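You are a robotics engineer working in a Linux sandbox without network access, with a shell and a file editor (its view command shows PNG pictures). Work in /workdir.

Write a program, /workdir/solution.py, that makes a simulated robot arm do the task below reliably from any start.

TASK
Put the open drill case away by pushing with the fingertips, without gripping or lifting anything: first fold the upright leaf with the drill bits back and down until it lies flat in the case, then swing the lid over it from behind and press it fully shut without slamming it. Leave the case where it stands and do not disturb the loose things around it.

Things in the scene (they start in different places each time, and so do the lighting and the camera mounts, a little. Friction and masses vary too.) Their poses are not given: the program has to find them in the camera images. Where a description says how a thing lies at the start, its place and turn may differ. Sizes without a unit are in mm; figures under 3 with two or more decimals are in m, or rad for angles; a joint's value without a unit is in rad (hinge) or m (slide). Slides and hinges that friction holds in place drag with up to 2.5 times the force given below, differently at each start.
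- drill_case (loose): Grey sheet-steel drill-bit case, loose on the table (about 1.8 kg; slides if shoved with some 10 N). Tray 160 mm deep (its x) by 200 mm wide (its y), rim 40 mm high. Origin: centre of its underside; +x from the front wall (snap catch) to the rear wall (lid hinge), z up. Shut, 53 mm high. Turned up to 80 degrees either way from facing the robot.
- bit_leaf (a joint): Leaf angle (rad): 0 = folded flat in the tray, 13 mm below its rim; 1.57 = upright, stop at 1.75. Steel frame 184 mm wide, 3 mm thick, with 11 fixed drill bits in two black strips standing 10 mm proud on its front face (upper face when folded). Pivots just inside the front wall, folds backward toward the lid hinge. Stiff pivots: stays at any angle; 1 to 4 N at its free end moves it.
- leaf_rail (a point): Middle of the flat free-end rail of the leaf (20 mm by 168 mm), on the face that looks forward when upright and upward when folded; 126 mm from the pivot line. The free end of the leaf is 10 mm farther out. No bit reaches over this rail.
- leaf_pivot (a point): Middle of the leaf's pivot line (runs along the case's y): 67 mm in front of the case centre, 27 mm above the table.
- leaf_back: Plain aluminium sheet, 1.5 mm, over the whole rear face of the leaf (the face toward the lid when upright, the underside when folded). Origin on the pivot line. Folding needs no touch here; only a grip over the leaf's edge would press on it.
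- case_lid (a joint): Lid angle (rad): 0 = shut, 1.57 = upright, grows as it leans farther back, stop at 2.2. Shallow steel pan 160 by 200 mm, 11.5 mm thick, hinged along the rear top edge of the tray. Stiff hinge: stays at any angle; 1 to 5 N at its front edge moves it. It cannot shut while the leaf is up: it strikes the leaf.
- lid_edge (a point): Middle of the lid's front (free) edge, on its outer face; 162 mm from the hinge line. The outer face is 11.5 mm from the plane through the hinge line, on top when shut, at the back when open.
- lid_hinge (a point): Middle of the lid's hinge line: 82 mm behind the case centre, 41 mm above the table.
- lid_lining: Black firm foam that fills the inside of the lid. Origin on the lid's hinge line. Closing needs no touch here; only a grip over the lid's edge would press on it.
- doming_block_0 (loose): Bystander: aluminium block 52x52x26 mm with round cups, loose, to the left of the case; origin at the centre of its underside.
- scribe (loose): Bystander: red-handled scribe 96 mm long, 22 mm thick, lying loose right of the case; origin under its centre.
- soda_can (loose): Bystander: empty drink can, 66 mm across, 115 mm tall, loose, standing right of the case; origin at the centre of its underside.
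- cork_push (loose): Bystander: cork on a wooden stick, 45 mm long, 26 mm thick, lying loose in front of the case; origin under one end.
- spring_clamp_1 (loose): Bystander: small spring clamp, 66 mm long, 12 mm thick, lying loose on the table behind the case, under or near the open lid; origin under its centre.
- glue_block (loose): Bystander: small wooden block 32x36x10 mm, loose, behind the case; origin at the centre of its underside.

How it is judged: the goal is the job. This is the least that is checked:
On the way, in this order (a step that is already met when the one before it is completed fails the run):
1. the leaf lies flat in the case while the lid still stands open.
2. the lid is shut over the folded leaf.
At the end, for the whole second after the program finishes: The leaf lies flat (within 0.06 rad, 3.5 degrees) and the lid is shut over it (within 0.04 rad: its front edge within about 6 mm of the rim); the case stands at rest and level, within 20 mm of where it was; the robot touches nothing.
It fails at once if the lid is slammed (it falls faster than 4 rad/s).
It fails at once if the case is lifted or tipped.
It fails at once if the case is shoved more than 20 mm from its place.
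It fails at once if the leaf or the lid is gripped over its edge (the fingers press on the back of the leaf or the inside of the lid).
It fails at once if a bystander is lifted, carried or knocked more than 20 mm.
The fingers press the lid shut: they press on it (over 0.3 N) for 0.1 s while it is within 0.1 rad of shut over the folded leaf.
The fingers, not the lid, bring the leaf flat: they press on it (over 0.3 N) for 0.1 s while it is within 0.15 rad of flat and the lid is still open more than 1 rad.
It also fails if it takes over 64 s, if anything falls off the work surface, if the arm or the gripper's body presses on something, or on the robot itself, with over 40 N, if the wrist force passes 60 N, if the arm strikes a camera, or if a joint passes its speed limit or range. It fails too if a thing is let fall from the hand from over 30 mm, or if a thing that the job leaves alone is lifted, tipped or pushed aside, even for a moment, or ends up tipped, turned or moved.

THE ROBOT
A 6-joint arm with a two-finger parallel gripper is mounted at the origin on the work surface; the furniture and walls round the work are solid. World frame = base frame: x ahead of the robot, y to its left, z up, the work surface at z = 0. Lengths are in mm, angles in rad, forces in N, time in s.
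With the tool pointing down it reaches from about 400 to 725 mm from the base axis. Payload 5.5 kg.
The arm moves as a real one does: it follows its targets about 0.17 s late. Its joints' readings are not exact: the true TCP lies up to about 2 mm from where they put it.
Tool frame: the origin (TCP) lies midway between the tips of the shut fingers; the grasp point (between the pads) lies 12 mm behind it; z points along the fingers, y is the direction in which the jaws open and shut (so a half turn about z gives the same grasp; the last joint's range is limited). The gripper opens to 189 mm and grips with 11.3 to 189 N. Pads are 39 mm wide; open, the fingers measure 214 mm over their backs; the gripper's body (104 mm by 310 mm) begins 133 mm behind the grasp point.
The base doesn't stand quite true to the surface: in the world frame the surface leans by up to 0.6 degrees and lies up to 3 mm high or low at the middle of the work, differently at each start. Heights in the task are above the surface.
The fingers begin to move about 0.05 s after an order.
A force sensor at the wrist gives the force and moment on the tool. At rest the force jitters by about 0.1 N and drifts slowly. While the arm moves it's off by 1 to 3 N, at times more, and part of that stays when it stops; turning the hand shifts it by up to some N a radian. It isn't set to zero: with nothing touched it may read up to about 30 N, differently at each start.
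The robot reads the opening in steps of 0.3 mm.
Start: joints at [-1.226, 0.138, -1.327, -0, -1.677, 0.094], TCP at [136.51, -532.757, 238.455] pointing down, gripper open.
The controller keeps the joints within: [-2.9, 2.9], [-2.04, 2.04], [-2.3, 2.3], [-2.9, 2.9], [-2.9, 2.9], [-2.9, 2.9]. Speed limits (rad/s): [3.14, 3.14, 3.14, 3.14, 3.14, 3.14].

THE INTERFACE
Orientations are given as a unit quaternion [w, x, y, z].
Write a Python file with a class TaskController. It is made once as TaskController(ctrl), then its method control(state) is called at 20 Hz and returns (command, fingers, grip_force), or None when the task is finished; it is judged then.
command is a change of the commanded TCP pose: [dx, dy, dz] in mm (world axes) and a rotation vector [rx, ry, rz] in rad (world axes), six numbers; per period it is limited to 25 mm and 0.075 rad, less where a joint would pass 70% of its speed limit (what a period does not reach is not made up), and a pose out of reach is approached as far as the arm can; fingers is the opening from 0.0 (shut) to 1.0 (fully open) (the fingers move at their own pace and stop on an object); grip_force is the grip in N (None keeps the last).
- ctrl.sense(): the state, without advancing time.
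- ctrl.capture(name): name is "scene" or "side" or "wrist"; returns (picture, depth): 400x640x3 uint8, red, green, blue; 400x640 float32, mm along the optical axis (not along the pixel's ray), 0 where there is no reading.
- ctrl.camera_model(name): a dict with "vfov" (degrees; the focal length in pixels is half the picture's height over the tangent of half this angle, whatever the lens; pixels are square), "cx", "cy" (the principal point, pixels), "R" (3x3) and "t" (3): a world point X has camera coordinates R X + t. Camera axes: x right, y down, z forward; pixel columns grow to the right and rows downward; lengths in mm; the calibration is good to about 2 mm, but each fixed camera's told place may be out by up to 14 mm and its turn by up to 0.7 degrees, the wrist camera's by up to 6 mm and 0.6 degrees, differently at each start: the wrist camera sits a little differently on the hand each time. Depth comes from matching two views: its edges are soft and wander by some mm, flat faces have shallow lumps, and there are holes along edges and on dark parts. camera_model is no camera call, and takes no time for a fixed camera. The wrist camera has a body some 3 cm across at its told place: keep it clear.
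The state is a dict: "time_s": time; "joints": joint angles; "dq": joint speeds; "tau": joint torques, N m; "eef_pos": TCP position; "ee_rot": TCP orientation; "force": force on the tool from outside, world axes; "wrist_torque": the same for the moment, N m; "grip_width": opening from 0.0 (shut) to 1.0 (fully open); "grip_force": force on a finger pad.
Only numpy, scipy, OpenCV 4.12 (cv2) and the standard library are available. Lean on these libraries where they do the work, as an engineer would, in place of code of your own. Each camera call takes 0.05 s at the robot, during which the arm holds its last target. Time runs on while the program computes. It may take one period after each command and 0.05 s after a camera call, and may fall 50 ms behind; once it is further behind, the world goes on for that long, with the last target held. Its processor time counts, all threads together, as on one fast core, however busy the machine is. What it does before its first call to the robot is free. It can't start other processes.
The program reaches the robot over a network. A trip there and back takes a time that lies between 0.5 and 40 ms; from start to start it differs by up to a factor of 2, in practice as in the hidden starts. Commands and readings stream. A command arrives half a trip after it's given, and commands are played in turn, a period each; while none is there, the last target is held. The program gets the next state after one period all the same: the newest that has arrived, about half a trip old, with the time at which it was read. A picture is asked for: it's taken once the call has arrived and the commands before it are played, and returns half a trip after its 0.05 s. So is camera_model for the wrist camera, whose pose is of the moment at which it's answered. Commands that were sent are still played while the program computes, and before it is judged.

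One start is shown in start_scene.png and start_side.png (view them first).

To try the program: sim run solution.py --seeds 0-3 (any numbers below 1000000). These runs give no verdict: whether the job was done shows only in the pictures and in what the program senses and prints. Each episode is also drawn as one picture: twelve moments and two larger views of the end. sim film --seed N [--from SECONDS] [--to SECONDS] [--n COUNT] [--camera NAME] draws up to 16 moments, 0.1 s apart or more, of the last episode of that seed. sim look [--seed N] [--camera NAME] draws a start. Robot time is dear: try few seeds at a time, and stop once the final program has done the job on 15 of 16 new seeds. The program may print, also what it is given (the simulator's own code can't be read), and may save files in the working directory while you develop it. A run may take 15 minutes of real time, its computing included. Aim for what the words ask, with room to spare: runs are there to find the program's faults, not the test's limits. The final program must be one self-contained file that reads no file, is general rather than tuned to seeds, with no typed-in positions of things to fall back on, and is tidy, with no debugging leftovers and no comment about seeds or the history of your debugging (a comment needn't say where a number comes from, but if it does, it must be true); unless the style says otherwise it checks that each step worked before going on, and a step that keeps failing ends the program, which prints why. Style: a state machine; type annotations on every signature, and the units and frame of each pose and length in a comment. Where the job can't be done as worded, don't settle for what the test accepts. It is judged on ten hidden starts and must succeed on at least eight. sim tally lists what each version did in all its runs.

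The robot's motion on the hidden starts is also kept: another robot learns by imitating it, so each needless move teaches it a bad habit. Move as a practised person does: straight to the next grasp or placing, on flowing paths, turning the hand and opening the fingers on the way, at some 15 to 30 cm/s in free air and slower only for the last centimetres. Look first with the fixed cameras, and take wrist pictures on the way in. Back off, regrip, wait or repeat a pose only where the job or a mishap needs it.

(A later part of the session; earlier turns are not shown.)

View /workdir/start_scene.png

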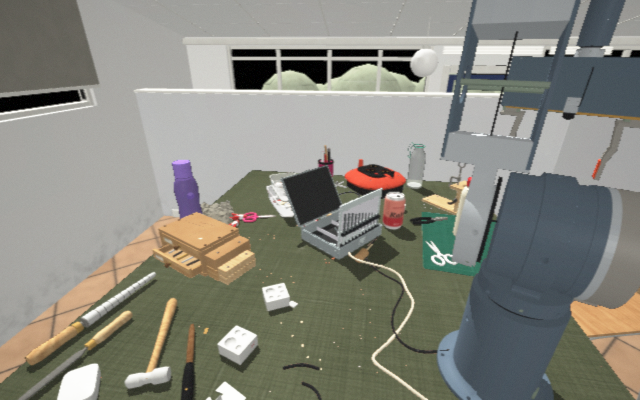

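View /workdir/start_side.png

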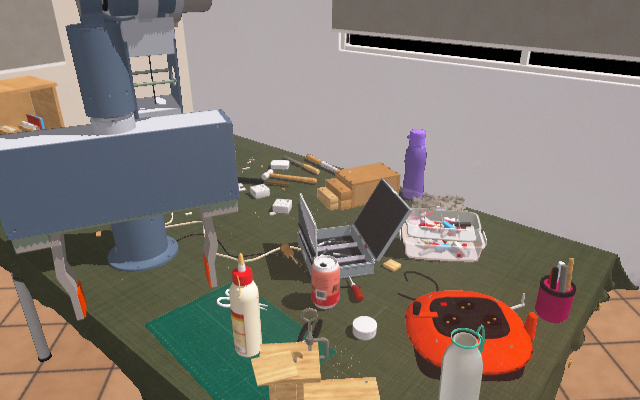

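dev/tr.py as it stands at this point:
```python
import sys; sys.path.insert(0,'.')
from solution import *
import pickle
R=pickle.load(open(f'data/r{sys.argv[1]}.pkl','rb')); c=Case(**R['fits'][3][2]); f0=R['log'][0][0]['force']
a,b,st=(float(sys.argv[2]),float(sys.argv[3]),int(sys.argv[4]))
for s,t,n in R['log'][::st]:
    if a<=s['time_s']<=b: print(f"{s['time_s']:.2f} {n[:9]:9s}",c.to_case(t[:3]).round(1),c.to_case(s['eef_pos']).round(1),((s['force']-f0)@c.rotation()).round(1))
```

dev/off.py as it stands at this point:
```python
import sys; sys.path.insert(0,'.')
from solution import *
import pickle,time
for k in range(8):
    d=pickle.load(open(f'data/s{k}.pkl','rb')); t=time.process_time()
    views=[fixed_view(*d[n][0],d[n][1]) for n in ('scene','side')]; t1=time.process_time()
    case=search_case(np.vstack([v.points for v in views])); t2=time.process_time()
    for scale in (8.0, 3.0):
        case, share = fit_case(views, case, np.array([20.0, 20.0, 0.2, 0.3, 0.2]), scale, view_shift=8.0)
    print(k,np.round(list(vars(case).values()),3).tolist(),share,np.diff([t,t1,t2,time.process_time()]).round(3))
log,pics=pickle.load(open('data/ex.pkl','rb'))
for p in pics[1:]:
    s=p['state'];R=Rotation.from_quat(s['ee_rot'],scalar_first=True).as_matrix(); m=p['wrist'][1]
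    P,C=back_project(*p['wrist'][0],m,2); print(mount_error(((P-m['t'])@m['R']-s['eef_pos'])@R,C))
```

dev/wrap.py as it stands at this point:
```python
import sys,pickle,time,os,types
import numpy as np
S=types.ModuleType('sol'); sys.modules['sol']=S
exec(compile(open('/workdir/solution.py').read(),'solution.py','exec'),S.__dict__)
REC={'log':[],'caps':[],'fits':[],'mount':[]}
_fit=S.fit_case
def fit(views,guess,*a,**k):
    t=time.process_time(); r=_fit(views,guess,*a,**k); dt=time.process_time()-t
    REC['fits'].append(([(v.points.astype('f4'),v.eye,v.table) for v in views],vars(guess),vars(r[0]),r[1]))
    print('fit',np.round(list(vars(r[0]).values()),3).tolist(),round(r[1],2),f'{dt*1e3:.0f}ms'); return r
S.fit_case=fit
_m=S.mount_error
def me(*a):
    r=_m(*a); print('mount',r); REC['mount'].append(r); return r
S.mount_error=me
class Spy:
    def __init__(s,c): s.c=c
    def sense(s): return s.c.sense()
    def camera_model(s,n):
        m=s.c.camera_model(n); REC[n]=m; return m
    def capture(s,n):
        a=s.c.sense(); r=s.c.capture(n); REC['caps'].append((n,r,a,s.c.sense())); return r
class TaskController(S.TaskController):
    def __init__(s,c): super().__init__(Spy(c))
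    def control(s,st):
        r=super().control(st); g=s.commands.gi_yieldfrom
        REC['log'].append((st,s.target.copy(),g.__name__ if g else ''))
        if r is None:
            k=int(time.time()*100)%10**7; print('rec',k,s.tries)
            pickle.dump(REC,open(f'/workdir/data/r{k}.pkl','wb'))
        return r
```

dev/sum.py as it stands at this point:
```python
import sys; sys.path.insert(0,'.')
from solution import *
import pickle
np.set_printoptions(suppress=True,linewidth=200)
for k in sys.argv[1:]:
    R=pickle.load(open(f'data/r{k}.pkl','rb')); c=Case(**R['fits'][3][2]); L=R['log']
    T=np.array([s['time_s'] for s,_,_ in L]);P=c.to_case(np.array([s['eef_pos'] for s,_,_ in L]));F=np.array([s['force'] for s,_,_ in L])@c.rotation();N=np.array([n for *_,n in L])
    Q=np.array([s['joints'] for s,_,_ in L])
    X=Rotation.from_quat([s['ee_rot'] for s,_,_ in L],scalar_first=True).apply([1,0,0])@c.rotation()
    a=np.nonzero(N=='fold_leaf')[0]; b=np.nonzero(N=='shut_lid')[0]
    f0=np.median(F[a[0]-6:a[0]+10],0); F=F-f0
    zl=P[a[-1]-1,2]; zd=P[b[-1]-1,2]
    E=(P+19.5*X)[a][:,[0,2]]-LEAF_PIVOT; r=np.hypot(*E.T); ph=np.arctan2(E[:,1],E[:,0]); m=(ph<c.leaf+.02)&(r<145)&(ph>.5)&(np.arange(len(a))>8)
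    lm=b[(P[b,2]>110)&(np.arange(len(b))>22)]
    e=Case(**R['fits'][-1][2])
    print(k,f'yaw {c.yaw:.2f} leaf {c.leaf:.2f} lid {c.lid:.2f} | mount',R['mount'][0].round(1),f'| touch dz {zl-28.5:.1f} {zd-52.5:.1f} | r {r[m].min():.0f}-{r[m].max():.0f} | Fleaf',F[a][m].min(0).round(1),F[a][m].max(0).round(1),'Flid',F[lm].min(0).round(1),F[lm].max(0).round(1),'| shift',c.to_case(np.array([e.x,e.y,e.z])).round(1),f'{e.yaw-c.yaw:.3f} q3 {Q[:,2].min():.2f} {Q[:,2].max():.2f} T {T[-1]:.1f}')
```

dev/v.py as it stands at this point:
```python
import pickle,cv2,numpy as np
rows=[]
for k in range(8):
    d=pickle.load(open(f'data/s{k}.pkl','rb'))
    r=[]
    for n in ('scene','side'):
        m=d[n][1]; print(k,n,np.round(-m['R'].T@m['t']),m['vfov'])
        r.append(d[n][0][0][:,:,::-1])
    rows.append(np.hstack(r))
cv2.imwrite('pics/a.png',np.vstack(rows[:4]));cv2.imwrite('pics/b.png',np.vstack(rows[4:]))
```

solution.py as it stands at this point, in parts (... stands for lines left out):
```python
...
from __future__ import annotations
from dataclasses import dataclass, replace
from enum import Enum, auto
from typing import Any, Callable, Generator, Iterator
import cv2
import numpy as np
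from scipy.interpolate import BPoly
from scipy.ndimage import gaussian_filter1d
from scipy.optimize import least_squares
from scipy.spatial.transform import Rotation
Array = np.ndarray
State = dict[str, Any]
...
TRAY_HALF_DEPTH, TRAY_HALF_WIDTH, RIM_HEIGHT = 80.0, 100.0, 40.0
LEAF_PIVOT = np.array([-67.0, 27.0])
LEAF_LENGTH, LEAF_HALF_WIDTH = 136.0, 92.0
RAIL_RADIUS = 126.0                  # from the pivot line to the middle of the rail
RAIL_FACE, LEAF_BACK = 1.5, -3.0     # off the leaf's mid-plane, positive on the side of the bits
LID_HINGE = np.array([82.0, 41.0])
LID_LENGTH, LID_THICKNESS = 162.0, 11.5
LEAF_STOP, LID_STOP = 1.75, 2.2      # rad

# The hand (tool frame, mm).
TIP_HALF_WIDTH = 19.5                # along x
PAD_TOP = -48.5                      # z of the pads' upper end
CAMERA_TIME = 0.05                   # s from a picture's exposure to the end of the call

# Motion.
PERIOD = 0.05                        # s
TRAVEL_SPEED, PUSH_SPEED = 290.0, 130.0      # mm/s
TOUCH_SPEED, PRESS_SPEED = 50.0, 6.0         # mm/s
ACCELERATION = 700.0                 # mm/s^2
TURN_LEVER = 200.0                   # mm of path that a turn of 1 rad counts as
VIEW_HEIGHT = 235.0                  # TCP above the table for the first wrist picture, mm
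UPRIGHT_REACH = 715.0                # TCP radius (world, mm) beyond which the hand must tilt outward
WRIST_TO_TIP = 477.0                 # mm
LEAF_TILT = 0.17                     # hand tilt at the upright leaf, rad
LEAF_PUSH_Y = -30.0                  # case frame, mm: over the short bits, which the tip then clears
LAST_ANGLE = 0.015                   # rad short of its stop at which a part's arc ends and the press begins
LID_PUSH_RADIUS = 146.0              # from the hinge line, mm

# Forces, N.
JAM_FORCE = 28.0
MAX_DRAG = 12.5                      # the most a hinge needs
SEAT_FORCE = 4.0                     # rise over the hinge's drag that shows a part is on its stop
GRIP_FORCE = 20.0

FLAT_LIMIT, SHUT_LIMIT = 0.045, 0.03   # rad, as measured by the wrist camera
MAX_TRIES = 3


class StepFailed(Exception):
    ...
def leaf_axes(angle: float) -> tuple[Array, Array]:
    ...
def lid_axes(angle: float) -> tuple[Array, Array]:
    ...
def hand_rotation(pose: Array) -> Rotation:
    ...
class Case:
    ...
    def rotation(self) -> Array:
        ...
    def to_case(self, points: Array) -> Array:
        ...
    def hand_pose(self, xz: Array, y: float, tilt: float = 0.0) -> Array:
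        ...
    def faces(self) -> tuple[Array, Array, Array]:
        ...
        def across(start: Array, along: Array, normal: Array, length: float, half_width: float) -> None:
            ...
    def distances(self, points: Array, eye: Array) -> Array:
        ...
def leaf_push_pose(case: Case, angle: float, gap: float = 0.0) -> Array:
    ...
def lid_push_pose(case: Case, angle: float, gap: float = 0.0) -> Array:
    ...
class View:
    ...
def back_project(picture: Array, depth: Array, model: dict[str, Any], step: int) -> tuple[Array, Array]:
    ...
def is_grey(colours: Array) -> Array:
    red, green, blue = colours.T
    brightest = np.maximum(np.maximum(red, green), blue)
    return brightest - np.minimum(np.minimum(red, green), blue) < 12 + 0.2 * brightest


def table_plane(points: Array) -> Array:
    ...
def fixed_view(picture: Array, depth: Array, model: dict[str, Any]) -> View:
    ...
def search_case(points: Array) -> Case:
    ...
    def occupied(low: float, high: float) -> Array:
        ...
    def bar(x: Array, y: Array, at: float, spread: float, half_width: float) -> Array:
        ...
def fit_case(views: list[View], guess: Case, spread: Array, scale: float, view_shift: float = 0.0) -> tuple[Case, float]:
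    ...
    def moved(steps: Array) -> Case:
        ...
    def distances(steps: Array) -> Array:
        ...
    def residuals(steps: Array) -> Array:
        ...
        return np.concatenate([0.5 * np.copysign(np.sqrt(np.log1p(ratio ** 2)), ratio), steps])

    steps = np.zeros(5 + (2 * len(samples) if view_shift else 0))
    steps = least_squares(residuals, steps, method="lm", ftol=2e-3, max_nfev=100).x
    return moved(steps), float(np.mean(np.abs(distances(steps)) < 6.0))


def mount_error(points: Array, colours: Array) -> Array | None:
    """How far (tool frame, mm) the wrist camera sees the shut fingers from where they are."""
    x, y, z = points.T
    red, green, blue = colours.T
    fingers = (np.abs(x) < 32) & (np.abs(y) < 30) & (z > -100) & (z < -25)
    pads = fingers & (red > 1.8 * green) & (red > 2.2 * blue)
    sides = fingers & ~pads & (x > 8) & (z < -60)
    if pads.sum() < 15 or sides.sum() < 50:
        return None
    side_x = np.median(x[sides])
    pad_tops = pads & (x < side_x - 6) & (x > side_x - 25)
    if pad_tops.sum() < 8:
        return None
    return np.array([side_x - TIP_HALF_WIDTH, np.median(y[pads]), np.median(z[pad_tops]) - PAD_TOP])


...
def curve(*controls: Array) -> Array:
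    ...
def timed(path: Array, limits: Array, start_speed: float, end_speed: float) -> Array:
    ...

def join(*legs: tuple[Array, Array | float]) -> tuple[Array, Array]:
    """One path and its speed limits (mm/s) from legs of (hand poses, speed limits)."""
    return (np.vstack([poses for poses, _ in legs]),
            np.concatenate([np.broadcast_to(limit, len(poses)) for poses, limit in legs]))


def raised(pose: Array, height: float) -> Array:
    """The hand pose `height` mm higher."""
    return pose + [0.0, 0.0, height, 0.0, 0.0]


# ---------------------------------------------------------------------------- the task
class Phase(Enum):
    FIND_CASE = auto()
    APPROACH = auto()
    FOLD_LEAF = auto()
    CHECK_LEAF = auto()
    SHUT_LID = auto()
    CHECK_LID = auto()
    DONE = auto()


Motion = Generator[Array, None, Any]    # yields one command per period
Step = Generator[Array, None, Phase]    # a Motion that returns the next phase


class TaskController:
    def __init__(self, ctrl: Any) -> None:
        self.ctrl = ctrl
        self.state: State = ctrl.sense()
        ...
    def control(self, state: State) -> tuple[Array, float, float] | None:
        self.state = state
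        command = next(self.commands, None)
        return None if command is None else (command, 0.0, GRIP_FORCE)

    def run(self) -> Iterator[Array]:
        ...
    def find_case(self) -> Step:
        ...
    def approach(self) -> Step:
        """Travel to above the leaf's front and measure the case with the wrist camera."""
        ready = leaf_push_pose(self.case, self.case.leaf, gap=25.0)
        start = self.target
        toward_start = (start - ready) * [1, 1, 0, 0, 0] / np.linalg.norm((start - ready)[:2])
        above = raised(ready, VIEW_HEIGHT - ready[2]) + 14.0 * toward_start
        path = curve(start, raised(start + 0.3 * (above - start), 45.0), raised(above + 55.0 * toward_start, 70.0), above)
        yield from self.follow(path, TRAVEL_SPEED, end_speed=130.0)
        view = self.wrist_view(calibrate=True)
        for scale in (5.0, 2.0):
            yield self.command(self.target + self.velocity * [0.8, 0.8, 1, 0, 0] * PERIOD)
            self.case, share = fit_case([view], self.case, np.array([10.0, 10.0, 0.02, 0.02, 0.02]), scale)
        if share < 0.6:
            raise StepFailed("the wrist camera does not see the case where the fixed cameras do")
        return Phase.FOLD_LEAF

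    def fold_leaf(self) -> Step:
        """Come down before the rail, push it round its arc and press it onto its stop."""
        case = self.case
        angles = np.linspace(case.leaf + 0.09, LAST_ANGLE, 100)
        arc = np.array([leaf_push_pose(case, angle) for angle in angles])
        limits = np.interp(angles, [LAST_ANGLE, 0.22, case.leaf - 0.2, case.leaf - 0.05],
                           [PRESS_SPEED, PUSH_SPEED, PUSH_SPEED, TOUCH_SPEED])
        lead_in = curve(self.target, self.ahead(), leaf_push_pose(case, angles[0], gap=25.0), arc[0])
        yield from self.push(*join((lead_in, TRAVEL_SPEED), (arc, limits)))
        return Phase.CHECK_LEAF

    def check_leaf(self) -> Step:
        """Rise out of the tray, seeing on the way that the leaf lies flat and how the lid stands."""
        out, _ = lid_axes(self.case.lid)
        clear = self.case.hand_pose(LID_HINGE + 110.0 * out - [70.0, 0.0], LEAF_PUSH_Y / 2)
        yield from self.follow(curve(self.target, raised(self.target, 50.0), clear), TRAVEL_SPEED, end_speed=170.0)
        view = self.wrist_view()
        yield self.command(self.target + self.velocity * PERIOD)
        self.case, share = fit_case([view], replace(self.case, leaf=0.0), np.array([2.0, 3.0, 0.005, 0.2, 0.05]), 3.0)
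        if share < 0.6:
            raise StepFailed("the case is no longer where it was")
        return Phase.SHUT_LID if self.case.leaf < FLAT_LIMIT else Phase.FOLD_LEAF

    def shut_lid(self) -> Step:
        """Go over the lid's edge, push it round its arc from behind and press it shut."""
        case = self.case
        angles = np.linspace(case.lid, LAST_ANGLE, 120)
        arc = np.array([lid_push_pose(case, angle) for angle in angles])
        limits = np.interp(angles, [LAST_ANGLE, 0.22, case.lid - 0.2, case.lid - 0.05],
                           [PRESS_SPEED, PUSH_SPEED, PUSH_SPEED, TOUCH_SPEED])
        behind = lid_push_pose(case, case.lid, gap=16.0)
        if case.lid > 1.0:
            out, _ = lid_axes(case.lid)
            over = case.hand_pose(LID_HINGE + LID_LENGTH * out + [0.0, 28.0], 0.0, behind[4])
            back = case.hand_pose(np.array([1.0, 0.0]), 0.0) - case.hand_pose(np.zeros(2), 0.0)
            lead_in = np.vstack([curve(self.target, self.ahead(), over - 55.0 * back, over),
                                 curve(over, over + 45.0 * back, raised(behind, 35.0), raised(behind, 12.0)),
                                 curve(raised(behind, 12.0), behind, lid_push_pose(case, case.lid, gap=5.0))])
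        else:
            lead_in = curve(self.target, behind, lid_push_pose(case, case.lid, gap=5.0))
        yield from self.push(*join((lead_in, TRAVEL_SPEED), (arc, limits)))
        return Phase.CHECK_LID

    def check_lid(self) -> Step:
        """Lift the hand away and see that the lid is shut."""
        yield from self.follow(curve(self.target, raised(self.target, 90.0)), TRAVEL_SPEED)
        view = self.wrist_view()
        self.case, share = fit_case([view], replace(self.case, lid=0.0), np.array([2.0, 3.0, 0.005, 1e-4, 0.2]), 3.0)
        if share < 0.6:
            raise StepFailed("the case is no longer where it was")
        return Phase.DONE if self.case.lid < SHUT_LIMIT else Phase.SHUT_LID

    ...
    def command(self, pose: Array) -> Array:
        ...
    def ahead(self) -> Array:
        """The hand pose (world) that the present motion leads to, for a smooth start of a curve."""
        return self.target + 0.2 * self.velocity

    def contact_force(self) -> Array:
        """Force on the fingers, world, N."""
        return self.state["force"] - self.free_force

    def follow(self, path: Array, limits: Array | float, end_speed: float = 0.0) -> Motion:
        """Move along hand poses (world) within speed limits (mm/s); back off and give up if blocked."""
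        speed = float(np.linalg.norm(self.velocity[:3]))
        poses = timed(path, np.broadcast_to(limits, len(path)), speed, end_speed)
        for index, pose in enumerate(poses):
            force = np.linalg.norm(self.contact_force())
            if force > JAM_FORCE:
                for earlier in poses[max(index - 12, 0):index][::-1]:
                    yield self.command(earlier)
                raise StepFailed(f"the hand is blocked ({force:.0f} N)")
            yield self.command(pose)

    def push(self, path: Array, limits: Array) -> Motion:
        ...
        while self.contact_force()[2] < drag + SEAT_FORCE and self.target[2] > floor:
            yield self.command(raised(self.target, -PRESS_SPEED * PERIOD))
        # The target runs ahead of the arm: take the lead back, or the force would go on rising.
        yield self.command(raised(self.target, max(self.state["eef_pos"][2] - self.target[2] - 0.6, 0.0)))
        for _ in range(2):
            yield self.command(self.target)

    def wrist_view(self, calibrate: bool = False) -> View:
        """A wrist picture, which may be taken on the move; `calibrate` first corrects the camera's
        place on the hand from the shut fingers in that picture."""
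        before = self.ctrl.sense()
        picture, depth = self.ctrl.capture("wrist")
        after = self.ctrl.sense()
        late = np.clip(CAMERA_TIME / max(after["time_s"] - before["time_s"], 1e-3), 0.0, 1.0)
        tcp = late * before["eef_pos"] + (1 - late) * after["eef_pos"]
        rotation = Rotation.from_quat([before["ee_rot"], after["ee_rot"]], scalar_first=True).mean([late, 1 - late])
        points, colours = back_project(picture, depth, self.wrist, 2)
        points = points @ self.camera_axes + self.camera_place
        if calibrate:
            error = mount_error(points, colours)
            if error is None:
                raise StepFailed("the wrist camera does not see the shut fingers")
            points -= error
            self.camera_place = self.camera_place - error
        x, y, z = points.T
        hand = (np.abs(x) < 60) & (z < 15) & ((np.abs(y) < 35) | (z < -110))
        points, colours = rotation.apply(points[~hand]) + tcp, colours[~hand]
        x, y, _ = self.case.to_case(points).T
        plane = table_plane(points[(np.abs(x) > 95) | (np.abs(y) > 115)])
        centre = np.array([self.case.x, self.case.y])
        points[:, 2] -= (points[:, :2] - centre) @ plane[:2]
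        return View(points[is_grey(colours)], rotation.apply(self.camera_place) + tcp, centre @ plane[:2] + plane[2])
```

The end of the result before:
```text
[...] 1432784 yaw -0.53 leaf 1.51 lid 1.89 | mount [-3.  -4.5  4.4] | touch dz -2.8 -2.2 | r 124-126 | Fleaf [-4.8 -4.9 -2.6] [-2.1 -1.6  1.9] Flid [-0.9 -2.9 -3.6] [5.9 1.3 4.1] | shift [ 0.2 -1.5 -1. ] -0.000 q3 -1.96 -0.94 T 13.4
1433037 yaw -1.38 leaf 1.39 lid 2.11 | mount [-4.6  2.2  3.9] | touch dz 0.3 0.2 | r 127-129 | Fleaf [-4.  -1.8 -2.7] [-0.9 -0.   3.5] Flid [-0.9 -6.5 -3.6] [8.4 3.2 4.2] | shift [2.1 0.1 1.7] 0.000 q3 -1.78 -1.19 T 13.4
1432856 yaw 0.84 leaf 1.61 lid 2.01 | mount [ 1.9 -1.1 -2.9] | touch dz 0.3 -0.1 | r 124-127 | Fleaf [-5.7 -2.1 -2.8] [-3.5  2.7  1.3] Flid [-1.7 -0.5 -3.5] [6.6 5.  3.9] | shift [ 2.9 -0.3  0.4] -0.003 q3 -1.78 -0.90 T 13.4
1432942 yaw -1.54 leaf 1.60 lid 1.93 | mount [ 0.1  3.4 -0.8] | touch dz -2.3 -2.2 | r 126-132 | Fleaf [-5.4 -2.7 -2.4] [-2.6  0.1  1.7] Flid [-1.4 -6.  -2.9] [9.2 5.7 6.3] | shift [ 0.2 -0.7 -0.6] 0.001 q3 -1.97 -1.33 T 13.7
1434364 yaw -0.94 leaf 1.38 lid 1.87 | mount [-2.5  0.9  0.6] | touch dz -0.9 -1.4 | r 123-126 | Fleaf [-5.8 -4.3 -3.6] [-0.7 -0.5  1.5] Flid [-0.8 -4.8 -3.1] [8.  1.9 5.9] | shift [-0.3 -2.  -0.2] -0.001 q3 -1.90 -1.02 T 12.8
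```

```bash
cd /workdir; sed -i 's/^R=pickle/np.set_printoptions(suppress=True)\nR=pickle/' dev/tr.py; python3 dev/tr.py 1432942 8.2 11.4 1;  python3 dev/tr.py 1433037 8.2 10.6 1
cat > dev/ov.py <<'E'
import sys; sys.path.insert(0,'.')
from solution import *
import pickle
rows=[]
for k in sys.argv[1:]:
    R=pickle.load(open(f'data/r{k}.pkl','rb')); c=Case(**R['fits'][3][2]); m=R['wrist']; s0=R['log'][0][0]
    R0=Rotation.from_quat(s0['ee_rot'],scalar_first=True); ax=m['R']@R0.as_matrix(); pl=R0.inv().apply(-m['R'].T@m['t']-s0['eef_pos'])-R['mount'][0]
    f=200/np.tan(np.radians(m['vfov'])/2); r=[]
    for n,(im,dep),a,b in R['caps']:
        if n!='wrist': continue
        l=.05/(b['time_s']-a['time_s']); p=l*a['eef_pos']+(1-l)*b['eef_pos']; Rr=Rotation.from_quat([a['ee_rot'],b['ee_rot']],scalar_first=True).mean([min(l,1),max(1-l,0)])
        im=im[:,:,::-1].copy(); i=len(r)
        pts=[(x,y,40 if i<2 else 52.5) for x in (-80,80) for y in (-100,100)]
        if i<2:
            e=LEAF_PIVOT+136*leaf_axes(c.leaf if i==0 else 0)[0]; pts+=[(e[0],y,e[1]) for y in (-92,92)]
        W=np.array(pts)@c.rotation().T+[c.x,c.y,c.z]; X=(Rr.inv().apply(W-p)-pl)@ax.T
        for x in X: cv2.circle(im,(int((x[0]/x[2]*f+m['cx'])*16),int((x[1]/x[2]*f+m['cy'])*16)),32,(0,0,255),-1,cv2.LINE_AA,4)
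        r.append(im[:350,20:620])
    rows.append(np.hstack(r[:2]+r[-1:]))
cv2.imwrite('pics/a.png',np.vstack(rows))
E
python3 dev/ov.py 1432784 1433037 1432856 1432942 1434364
```

View /workdir/pics/a.png

```text
8.21 shut_lid  [ 84.   -2.8 205.8] [ 56.1 -11.8 166.1] [-1.9  0.2  0. ]
8.26 shut_lid  [ 94.3  -1.9 211.1] [ 60.3  -9.9 175.2] [-2.3  0.6  0.6]
8.31 shut_lid  [106.   -1.2 215.2] [ 65.7  -8.1 183.8] [-2.5  0.7  1.1]
8.36 shut_lid  [119.3  -0.8 217.9] [ 72.4  -6.5 191.6] [-3.   0.   0.9]
8.41 shut_lid  [133.5  -0.6 219.1] [ 80.5  -5.2 198.5] [-2.9  0.6  1. ]
8.46 shut_lid  [146.2  -0.6 219. ] [ 90.1  -4.  204.3] [-2.7  1.1  1.5]
8.51 shut_lid  [157.1  -0.6 218.1] [100.9  -3.1 209. ] [-2.5  0.3  1.4]
8.56 shut_lid  [166.1  -0.6 216.2] [112.9  -2.4 212.3] [-1.9  0.9  1. ]
8.61 shut_lid  [173.1  -0.6 213.4] [125.3  -1.9 214.3] [-0.5  0.6  1.8]
8.66 shut_lid  [177.9  -0.6 209.8] [137.3  -1.7 215.1] [0.2 1.6 2. ]
8.71 shut_lid  [181.2  -0.5 205.1] [148.2  -2.  214.8] [1.6 0.9 1.8]
8.76 shut_lid  [183.4  -0.5 198.9] [157.4  -3.2 213.6] [1.8 0.6 1.9]
8.81 shut_lid  [184.3  -0.5 190.8] [164.9  -4.2 211.4] [ 0.7 -1.6  0.6]
8.86 shut_lid  [184.4  -0.5 183.5] [171.1  -3.6 208.8] [ 1.3 -1.2 -0. ]
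8.91 shut_lid  [183.5  -0.5 178.1] [176.3  -1.2 206.7] [1.2 0.5 3.1]
8.96 shut_lid  [181.4  -0.5 174.5] [180.    1.1 203.1] [1.6 0.2 2.8]
9.01 shut_lid  [178.1  -0.5 172.3] [182.1   1.8 197.2] [1.3 1.1 1.1]
9.06 shut_lid  [173.4  -0.6 171.3] [182.8   1.6 190.7] [ 0.9  0.9 -0. ]
9.11 shut_lid  [169.5  -0.6 171.5] [182.6   1.  184.7] [ 1.5  0.2 -0.1]
9.16 shut_lid  [167.   -0.6 172. ] [181.7   0.2 179.4] [ 2.   0.1 -0.5]
9.21 shut_lid  [164.7  -0.6 172.8] [179.2  -0.6 175.1] [ 1.1  0.4 -2.1]
9.26 shut_lid  [162.4  -0.6 173.7] [175.9  -1.  172.7] [-0.1  0.3 -2. ]
9.31 shut_lid  [160.1  -0.6 174.7] [172.6  -1.1 171.8] [-0.5 -0.1 -0.9]
9.36 shut_lid  [157.4  -0.6 175.7] [169.6  -1.  171.9] [-0.4 -0.3 -0.5]
9.41 shut_lid  [154.2  -0.6 176.9] [167.   -0.7 172.5] [ 5.7 -4.   2.3]
9.46 shut_lid  [150.4  -0.6 178.1] [164.6  -0.1 173.4] [ 6.7 -5.6  3.3]
9.51 shut_lid  [145.9  -0.6 179.5] [162.1   0.7 174.3] [ 6.9 -5.3  1.7]
9.56 shut_lid  [140.6  -0.6 181. ] [159.4   1.1 175.3] [ 7.3 -5.3  3.2]
9.61 shut_lid  [134.4  -0.6 182.4] [156.2   1.1 176.4] [ 7.6 -5.2  4.8]
9.66 shut_lid  [128.   -0.6 183.6] [152.6   1.2 177.7] [ 7.8 -5.3  4.5]
9.71 shut_lid  [121.7  -0.6 184.6] [148.3   1.3 179. ] [ 8.  -4.2  5.4]
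9.76 shut_lid  [115.2  -0.6 185.3] [143.3   1.4 180.4] [ 7.  -3.6  5.5]
9.81 shut_lid  [108.8  -0.6 185.8] [137.8   1.6 181.8] [ 6.9 -4.1  6.1]
9.86 shut_lid  [102.3  -0.6 186. ] [131.8   1.6 183. ] [ 6.4 -3.1  5.7]
9.91 shut_lid  [ 95.9  -0.6 185.9] [125.6   1.7 184. ] [ 6.  -2.5  4.8]
9.96 shut_lid  [ 89.4  -0.6 185.6] [119.4   1.8 184.9] [ 6.  -2.3  5.5]
10.01 shut_lid  [ 83.   -0.6 184.9] [112.9   1.9 185.5] [ 4.9 -2.   5. ]
10.06 shut_lid  [ 76.6  -0.6 184. ] [106.5   2.  185.8] [ 5.  -2.1  5.9]
10.11 shut_lid  [ 70.3  -0.6 182.8] [100.   2. 186.] [ 5.6 -1.4  6.7]
10.16 shut_lid  [ 64.   -0.6 181.3] [ 93.6   2.  185.9] [4.9 1.7 5.5]
10.21 shut_lid  [ 57.8  -0.6 179.6] [ 87.    1.8 185.5] [4.4 6.1 3.7]
10.26 shut_lid  [ 51.6  -0.6 177.6] [ 80.5   1.1 184.7] [4.5 5.8 2.7]
10.31 shut_lid  [ 45.6  -0.6 175.3] [ 74.1   0.8 183.6] [4.8 4.3 3.6]
10.36 shut_lid  [ 39.7  -0.6 172.7] [ 67.8   0.7 182.3] [4.7 4.9 4.9]
10.41 shut_lid  [ 33.8  -0.6 169.9] [ 61.5   0.7 180.8] [4.3 4.4 4.5]
10.46 shut_lid  [ 28.2  -0.6 166.8] [ 55.3   0.7 179. ] [3.8 4.6 5.7]
10.51 shut_lid  [ 22.6  -0.6 163.5] [ 49.2   0.7 176.8] [3.6 3.9 6.6]
10.56 shut_lid  [ 17.2  -0.6 159.9] [ 43.2   0.7 174.5] [2.9 3.9 6.6]
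10.61 shut_lid  [ 12.   -0.7 156.1] [ 37.3   0.6 171.8] [3.1 4.  6.3]
10.66 shut_lid  [  7.   -0.7 152.1] [ 31.5   0.6 168.9] [2.5 3.  6.5]
10.71 shut_lid  [  2.1  -0.7 147.9] [ 25.9   0.6 165.7] [1.2 3.9 6.7]
10.76 shut_lid  [ -2.6  -0.7 143.4] [ 20.5   0.5 162.3] [1.1 3.2 5.9]
10.81 shut_lid  [ -7.1  -0.7 138.8] [ 15.1   0.5 158.7] [0.5 3.4 6.3]
10.86 shut_lid  [-11.3  -0.7 133.9] [ 10.    0.5 154.8] [0.7 3.2 6.7]
10.91 shut_lid  [-15.4  -0.7 128.9] [  5.    0.5 150.9] [0.5 3.5 6.5]
10.96 shut_lid  [-19.2  -0.7 123.7] [  0.2   0.5 146.9] [1.2 2.4 4.9]
11.01 shut_lid  [-22.8  -0.7 118.3] [ -4.4   0.5 142.7] [2.5 2.4 3.1]
11.06 shut_lid  [-26.2  -0.7 112.8] [ -8.7   0.5 138.3] [3.1 2.2 3.6]
11.11 shut_lid  [-29.3  -0.7 107.1] [-12.9   0.5 133.5] [2.9 2.8 3.8]
11.16 shut_lid  [-32.1  -0.7 101.3] [-17.    0.5 128.3] [0.9 3.5 4.8]
11.21 shut_lid  [-34.7  -0.7  95.4] [-20.9   0.5 122.9] [-1.3  3.6  5.5]
11.26 shut_lid  [-37.1  -0.7  89.4] [-24.5   0.4 117.3] [-2.   3.6  7.1]
11.31 shut_lid  [-39.1  -0.7  83.3] [-27.8   0.3 111.6] [-2.6  2.9  6.7]
11.36 shut_lid  [-40.8  -0.7  77.6] [-30.8   0.3 105.9] [-1.9  2.4  6.2]
8.21 shut_lid  [207.8   0.1 162.7] [209.    1.1 191.9] [2.3 1.2 3.3]
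8.26 shut_lid  [204.1   0.1 160.9] [211.2   2.3 186.4] [2.  0.7 1.2]
8.31 shut_lid  [199.2   0.1 160.4] [211.6   2.3 179.9] [ 1.6  0.8 -0.7]
8.36 shut_lid  [195.9   0.1 160.9] [211.2   1.6 173.6] [ 1.4 -0.  -0.1]
8.41 shut_lid  [193.7   0.1 161.9] [209.8   0.4 167.5] [ 2.2 -0.4 -2.4]
8.46 shut_lid  [191.6   0.1 163.1] [207.   -0.6 163.3] [ 1.  -0.5 -2.9]
8.51 shut_lid  [189.4   0.1 164.5] [203.6  -0.9 161.4] [ 0.2  0.  -2.5]
8.56 shut_lid  [187.2   0.1 165.9] [200.3  -0.9 161.1] [ 0.1 -0.2 -1.1]
8.61 shut_lid  [184.5   0.1 167.4] [197.3  -0.7 161.7] [ 0.  -0.3 -0.4]
8.66 shut_lid  [181.3   0.1 169.3] [194.6  -0.4 162.7] [ 4.  -0.6 -1.3]
8.71 shut_lid  [177.6   0.1 171.3] [192.5   0.  164. ] [ 5.4 -5.   0.6]
8.76 shut_lid  [173.    0.1 173.6] [190.4   0.8 165.4] [ 4.7 -4.6  0.1]
8.81 shut_lid  [167.6   0.1 176. ] [188.    1.5 166.8] [ 5.2 -3.5  0.1]
8.86 shut_lid  [161.6   0.1 178.5] [185.    1.6 168.5] [ 6.6 -4.   1.9]
8.91 shut_lid  [155.6   0.1 180.7] [181.5   1.6 170.5] [ 7.3 -5.   3. ]
8.96 shut_lid  [149.4   0.1 182.7] [177.4   1.6 172.7] [ 7.7 -5.7  3.7]
9.01 shut_lid  [143.2   0.1 184.5] [172.6   1.7 175.1] [ 7.4 -4.7  4.3]
9.06 shut_lid  [136.9   0.1 186. ] [167.3   1.9 177.5] [ 6.6 -4.1  4.1]
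9.11 shut_lid  [130.5   0.1 187.2] [161.6   2.  179.7] [ 6.4 -3.7  3.9]
9.16 shut_lid  [124.1   0.1 188.2] [155.7   2.1 181.9] [ 6.1 -3.   3.8]
9.21 shut_lid  [117.7   0.1 188.9] [149.5   2.2 183.7] [ 6.4 -2.   4.6]
9.26 shut_lid  [111.3   0.1 189.4] [143.3   2.3 185.4] [ 4.8 -2.4  3.9]
9.31 shut_lid  [104.8   0.1 189.7] [137.    2.4 186.8] [ 3.8 -2.   4. ]
9.36 shut_lid  [ 98.3   0.1 189.6] [130.5   2.4 188. ] [ 4.2 -0.7  3.5]
9.41 shut_lid  [ 91.9   0.1 189.3] [123.9   2.3 188.9] [3.6 1.2 3.4]
9.46 shut_lid  [ 85.4   0.1 188.7] [117.2   2.1 189.5] [3.5 2.4 2.7]
9.51 shut_lid  [ 79.    0.1 187.8] [110.4   1.9 189.9] [3.7 3.  2. ]
9.56 shut_lid  [ 72.6   0.1 186.6] [103.6   1.5 189.9] [4.  3.  1.5]
9.61 shut_lid  [ 66.3   0.1 185.1] [ 96.8   0.9 189.7] [3.3 3.2 1.4]
9.66 shut_lid  [ 60.1   0.1 183.4] [ 89.9   0.  189.2] [3.8 4.  0.7]
9.71 shut_lid  [ 54.    0.1 181.4] [ 83.1  -1.  188.4] [3.  2.1 0.6]
9.76 shut_lid  [ 47.9   0.1 179.1] [ 76.6  -1.1 187.4] [2.4 2.  2.1]
9.81 shut_lid  [ 42.    0.1 176.5] [ 70.4  -1.  186.2] [3.2 0.8 3.7]
9.86 shut_lid  [ 36.1   0.1 173.7] [ 64.2  -1.  184.7] [ 2.2 -0.5  4.9]
9.91 shut_lid  [ 30.4   0.1 170.7] [ 58.   -0.9 182.8] [ 2.1 -1.4  4.4]
9.96 shut_lid  [ 24.9   0.1 167.4] [ 51.9  -0.8 180.7] [ 1.6 -1.3  4.6]
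10.01 shut_lid  [ 19.5   0.1 163.8] [ 46.   -0.7 178.3] [ 1.3 -1.2  4. ]
10.06 shut_lid  [ 14.2   0.1 160. ] [ 40.1  -0.5 175.6] [ 1.8 -1.2  4.7]
10.11 shut_lid  [  9.1   0.1 156. ] [ 34.4  -0.4 172.7] [ 1.  -0.9  4.1]
10.16 shut_lid  [  4.3   0.1 151.8] [ 28.8  -0.4 169.6] [ 0.7 -1.4  4.3]
10.21 shut_lid  [ -0.4   0.1 147.3] [ 23.3  -0.2 166.2] [ 1.2 -1.3  3.2]
10.26 shut_lid  [ -4.9   0.1 142.7] [ 18.   -0.2 162.6] [ 0.5 -0.8  3.9]
10.31 shut_lid  [ -9.2   0.1 137.8] [ 12.8  -0.1 158.7] [ 0.8 -1.   3.7]
10.36 shut_lid  [-13.3   0.1 132.8] [  7.8   0.  154.7] [ 0.4 -1.3  3.8]
10.41 shut_lid  [-17.1   0.1 127.6] [  3.1   0.1 150.4] [-0.  -1.2  4. ]
10.46 shut_lid  [-20.7   0.1 122.2] [ -1.5   0.2 145.9] [-0.9 -0.6  3.8]
10.51 shut_lid  [-24.1   0.1 116.7] [ -6.    0.2 141.2] [-0.9  0.1  3.8]
10.56 shut_lid  [-27.2   0.1 111. ] [-10.2   0.2 136.3] [-0.7  0.1  3.7]
```

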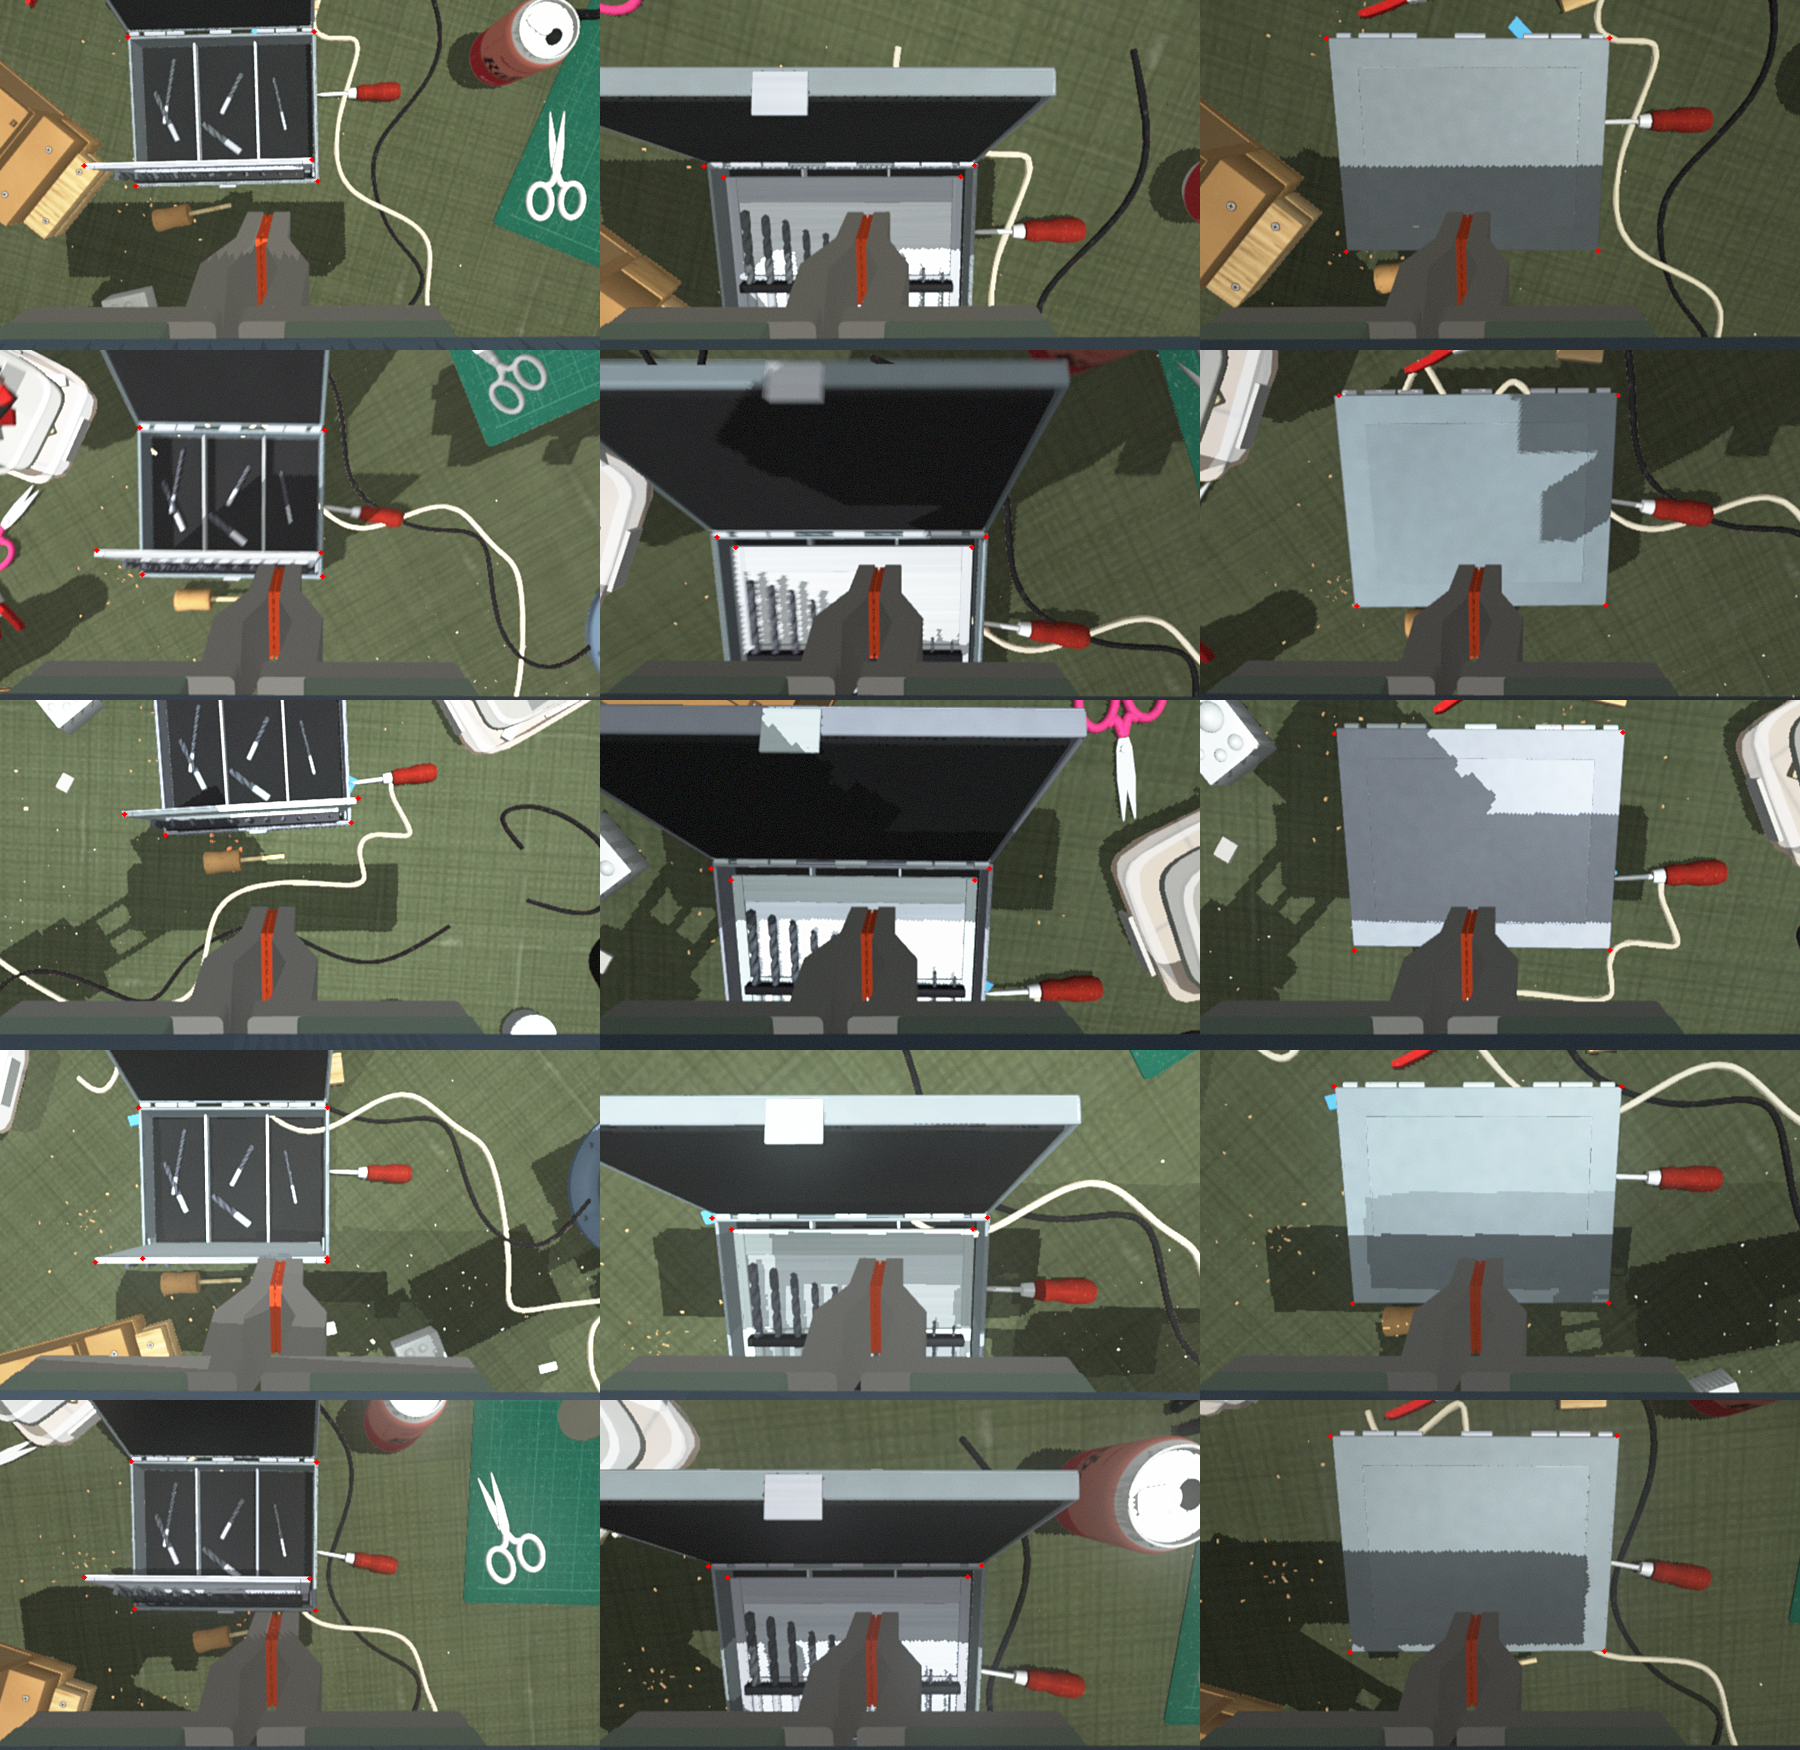

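```bash
cd /workdir; python3 - <<'E'
s=open('solution.py').read()
def rep(a,b):
    global s
    assert s.count(a)==1,(s.count(a),a); s=s.replace(a,b)
def between(a,b,new):
    global s
    i=s.index(a); j=s.index(b,i); s=s[:i]+new+s[j:]
rep("PAD_TOP = -48.5","PAD_TOP = -47.5")
rep("LEAF_STOP, LID_STOP = 1.75, 2.2      # rad\n","")
rep("UPRIGHT_REACH = 715.0","UPRIGHT_REACH = 725.0")
rep("LAST_ANGLE = 0.015                   # rad short of its stop at which a part's arc ends and the press begins\n",
    "PRESS_ANGLE = 0.012                  # rad short of its stop from which a part moves at PRESS_SPEED\nOVERTRAVEL = -0.08                   # rad: an arc is planned this far past the stop, and ends by touch\n")
between("JAM_FORCE =","GRIP_FORCE",'''JAM_FORCE = 25.0                     # against the motion
SEAT_FORCE = 4.5                     # rise over the hinge's drag that shows a part is on its stop
''')
rep("12 + 0.2 * brightest","15 + 0.27 * brightest")
between("def mount_error","# -----",'''def mount_error(points: Array, colours: Array) -> Array:
    """How far (tool frame, mm) the wrist camera sees the shut fingers from where they are:
    x from their side, y and z from the orange pads, and 0 for what cannot be made out."""
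    def middle(values: Array) -> float:
        return float(np.median(values)) if len(values) >= 8 else 0.0

    x, y, z = points.T
    red, green, blue = colours.T
    fingers = (np.abs(x) < 32) & (np.abs(y) < 30) & (z > -100) & (z < -25)
    pads = fingers & (red > 1.8 * green) & (red > 2.2 * blue)
    error_x = middle(x[fingers & ~pads & (x > 8) & (z < -60)] - TIP_HALF_WIDTH)
    pad_tops = pads & (x - error_x > -5.5) & (x - error_x < 13.5)
    return np.array([error_x, middle(y[pads]), middle(z[pad_tops] - PAD_TOP)])


''')
rep('''            if error is None:
                raise StepFailed("the wrist camera does not see the shut fingers")
''','')
rep("points, colours = rotation.apply(points[~hand]) + tcp, colours[~hand]","points = rotation.apply(points[~hand]) + tcp")
rep("View(points[is_grey(colours)], rotation.apply","View(points, rotation.apply")
rep("+ 14.0 * toward_start","+ 8.0 * toward_start")
rep("raised(above + 55.0 * toward_start, 70.0)","raised(above + 40.0 * toward_start, 75.0)")
between("def join(","def raised",'''def arc_speeds(angles: Array, start: float) -> Array:
    """Speed limits (mm/s) along the arc of a part that stands at angle `start`: slow as the
    fingers meet the part, and slow again as it nears its stop."""
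    return np.minimum(np.interp(angles, [PRESS_ANGLE, 0.2], [PRESS_SPEED, PUSH_SPEED]),
                      np.interp(angles, [start - 0.2, start - 0.05], [PUSH_SPEED, TOUCH_SPEED]))


''')
between("        angles = np.linspace(case.leaf + 0.09","        return Phase.CHECK_LEAF",'''        angles = np.linspace(case.leaf + 0.09, OVERTRAVEL, 150)
        arc = np.array([leaf_push_pose(case, angle) for angle in angles])
        lead_in = curve(self.target, self.ahead(), leaf_push_pose(case, angles[0], gap=25.0), arc[0])
        yield from self.push(lead_in, arc, arc_speeds(angles, case.leaf), leaf_push_pose(case, 0.0)[2])
''')
between("        angles = np.linspace(case.lid, LAST","        return Phase.CHECK_LID",'''        angles = np.linspace(case.lid, OVERTRAVEL, 150)
        arc = np.array([lid_push_pose(case, angle) for angle in angles])
        behind, close = lid_push_pose(case, case.lid, gap=16.0), lid_push_pose(case, case.lid, gap=5.0)
        if case.lid > 1.0:
            out, _ = lid_axes(case.lid)
            over = case.hand_pose(LID_HINGE + LID_LENGTH * out + [0.0, 33.0], 0.0, behind[4])
            rearward = np.array([np.cos(case.yaw), np.sin(case.yaw), 0.0, 0.0, 0.0])
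            lead_in = np.vstack([curve(self.target, self.ahead(), over - 60.0 * rearward, over),
                                 curve(over, over + 45.0 * rearward, raised(behind, 38.0), raised(behind, 12.0)),
                                 curve(raised(behind, 12.0), behind, close)])
        else:
            lead_in = curve(self.target, behind, close)
        yield from self.push(lead_in, arc, arc_speeds(angles, case.lid), lid_push_pose(case, 0.0)[2])
''')
between("    def follow(","    def wrist_view",'''    def follow(self, path: Array, limits: Array | float, end_speed: float = 0.0) -> Iterator[Array]:
        """Move along hand poses (world) within speed limits (mm/s); back off and give up if blocked."""
        speed = float(np.linalg.norm(self.velocity[:3]))
        poses = timed(path, np.broadcast_to(limits, len(path)), speed, end_speed)
        for index, pose in enumerate(poses):
            heading = (pose - self.target)[:3]
            resistance = -self.contact_force() @ heading / max(np.linalg.norm(heading), 1e-6)
            if resistance > JAM_FORCE:
                for earlier in poses[max(index - 12, 0):index][::-1]:
                    yield self.command(earlier)
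                raise StepFailed(f"the hand is blocked ({resistance:.0f} N)")
            yield self.command(pose)

    def push(self, lead_in: Array, arc: Array, speeds: Array, stop_height: float) -> Iterator[Array]:
        """Follow `lead_in`, then `arc` at `speeds` (hand poses, world; mm/s), until the part is felt
        on its stop, which is expected with the TCP at `stop_height` (world z, mm)."""
        limits = np.concatenate([np.full(len(lead_in), TRAVEL_SPEED), speeds])
        drag = [0.0]    # upward force in each period so far, N
        for command in self.follow(np.vstack([lead_in, arc]), limits):
            yield command
            upward = self.contact_force()[2]
            if self.state["eef_pos"][2] < stop_height + 8.0 and upward > np.median(drag[-12:]) + SEAT_FORCE:
                break
            drag.append(upward)
        # The target runs ahead of the arm: take the lead back, or the force would go on rising.
        yield self.command(raised(self.target, max(self.state["eef_pos"][2] - self.target[2] - 0.4, 0.0)))
        yield self.command(self.target)

''')
rep('''Motion = Generator[Array, None, Any]    # yields one command per period
Step = Generator[Array, None, Phase]    # a Motion that returns the next phase''','''Step = Generator[Array, None, Phase]    # yields one command per period and returns the next phase''')
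rep('''            raise StepFailed("the case is no longer where it was")
        return Phase.SHUT_LID if''','''            raise StepFailed("the case is no longer where it was")
        if self.case.leaf > 0.4:
            raise StepFailed("the fingers have missed the leaf")
        return Phase.SHUT_LID if''')
open('solution.py','w').write(s)
E
OMP_NUM_THREADS=1 python3 dev/off.py | head -9
cat > dev/fault.py <<'E'
exec(open('/workdir/dev/wrap.py').read())
# first push of each part stops 14 mm short, to exercise the checks and retries
_push=S.TaskController.push
def push(s,lead,arc,sp,h):
    s.n=getattr(s,'n',0)+1
    if s.n in (1,3):
        k=arc[:,2]>h+(9 if s.n==1 else 7); arc,sp=arc[k],sp[k]
    yield from _push(s,lead,arc,sp,h)
S.TaskController.push=push
E
sim run dev/fault.py --seeds 2; sim run dev/wrap.py --seeds 3-4 | tee out.txt | grep -vE "fit|mount"; python3 dev/sum.py $(awk '/rec/{print $2}' out.txt)
```

```text
0 [493.403, -65.233, 0.0, -1.467, 1.617, 2.121] 0.943289224952741 [0.015 0.029 0.04 ]
1 [507.466, -34.879, 0.0, -0.805, 1.539, 2.06] 0.9621145374449339 [0.009 0.027 0.033]
2 [485.509, -53.907, 0.0, 1.167, 1.349, 2.002] 0.8870481927710844 [0.008 0.027 0.032]
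3 [534.787, -14.787, 0.0, 0.621, 1.373, 1.964] 0.9227513227513228 [0.009 0.027 0.041]
4 [474.098, 15.742, 0.0, -0.852, 1.535, 1.965] 0.9317073170731708 [0.007 0.028 0.028]
5 [460.54, 35.758, 0.0, -0.76, 1.371, 1.953] 0.9413965087281796 [0.007 0.028 0.039]
6 [545.352, -15.361, 0.0, -0.041, 1.653, 1.94] 0.9357894736842105 [0.007 0.028 0.038]
7 [514.217, -12.87, 0.0, -1.248, 1.425, 2.113] 0.9582504970178927 [0.007 0.028 0.038]
[ 0.2960107   1.44009893 -5.57384517]
seed 2: ran (17.41 s, 0.07 s of it while the program computed)
  peaks (forces smoothed over 0.04 s; joint_speed as a share of its limit): {'wrist_N': 18.25, 'joint_speed': 0.3}
  printed:
    fit [508.319, -34.229, 0.0, -0.804, 1.535, 2.068] 0.95 16ms
    fit [509.086, -33.427, 0.0, -0.808, 1.532, 2.069] 0.96 20ms
    mount [-4.25681392  0.61549954  2.0360211 ]
    fit [505.914, -50.994, -0.145, -0.802, 1.541, 2.069] 0.97 10ms
    fit [505.894, -51.223, -0.145, -0.801, 1.55, 2.065] 1.0 5ms
    fit [505.221, -50.278, -0.865, -0.801, 0.111, 2.05] 0.98 8ms
    fit [504.94, -50.548, -0.929, -0.801, -0.007, 2.05] 0.99 6ms
    fit [505.742, -52.276, -0.675, -0.801, -0.007, 0.086] 1.0 4ms
    fit [506.043, -53.125, -0.571, -0.801, -0.007, 0.01] 1.0 4ms
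    The case is shut over the folded leaf.
    rec 1445513 {<Phase.FOLD_LEAF: 3>: 2, <Phase.SHUT_LID: 5>: 2}
seed 2 drawn, picture: /workdir/pics/film_19_2.png
1 run
seed 3: ran (13.72 s, 0.08 s of it while the program computed)
  peaks (forces smoothed over 0.04 s; joint_speed as a share of its limit): {'wrist_N': 16.67, 'joint_speed': 0.29}
  printed:
    The case is shut over the folded leaf.
    rec 1447318 {<Phase.FOLD_LEAF: 3>: 1, <Phase.SHUT_LID: 5>: 1}
seed 4: ran (14.57 s, 0.08 s of it while the program computed)
  peaks (forces smoothed over 0.04 s; joint_speed as a share of its limit): {'wrist_N': 17.26, 'joint_speed': 0.34}
  printed:
    The case is shut over the folded leaf.
    rec 1447489 {<Phase.FOLD_LEAF: 3>: 1, <Phase.SHUT_LID: 5>: 1}
seed 3 drawn, picture: /workdir/pics/film_21_3.png
seed 4 drawn, picture: /workdir/pics/film_21_4.png
2 run
1447318 yaw 0.62 leaf 1.38 lid 1.96 | mount [ 0.2 -0.2 -1.7] | touch dz 2.5 1.4 | r 123-128 | Fleaf [-4.7 -1.  -1.2] [-2.5  1.7  1.3] Flid [-1.4 -1.4 -2.8] [4.8 2.9 3.4] | shift [ 1.5 -0.7  0.9] -0.001 q3 -1.81 -0.91 T 12.3
1447489 yaw -0.85 leaf 1.56 lid 1.96 | mount [1.7 0.2 4.4] | touch dz -2.3 -2.3 | r 123-127 | Fleaf [-6.4 -5.2 -4.1] [ 0.  -1.4  1.3] Flid [-0.8 -4.8 -3.7] [5.4 1.9 3.4] | shift [ 1.  -1.6 -1.3] -0.001 q3 -2.00 -1.19 T 13.2
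```

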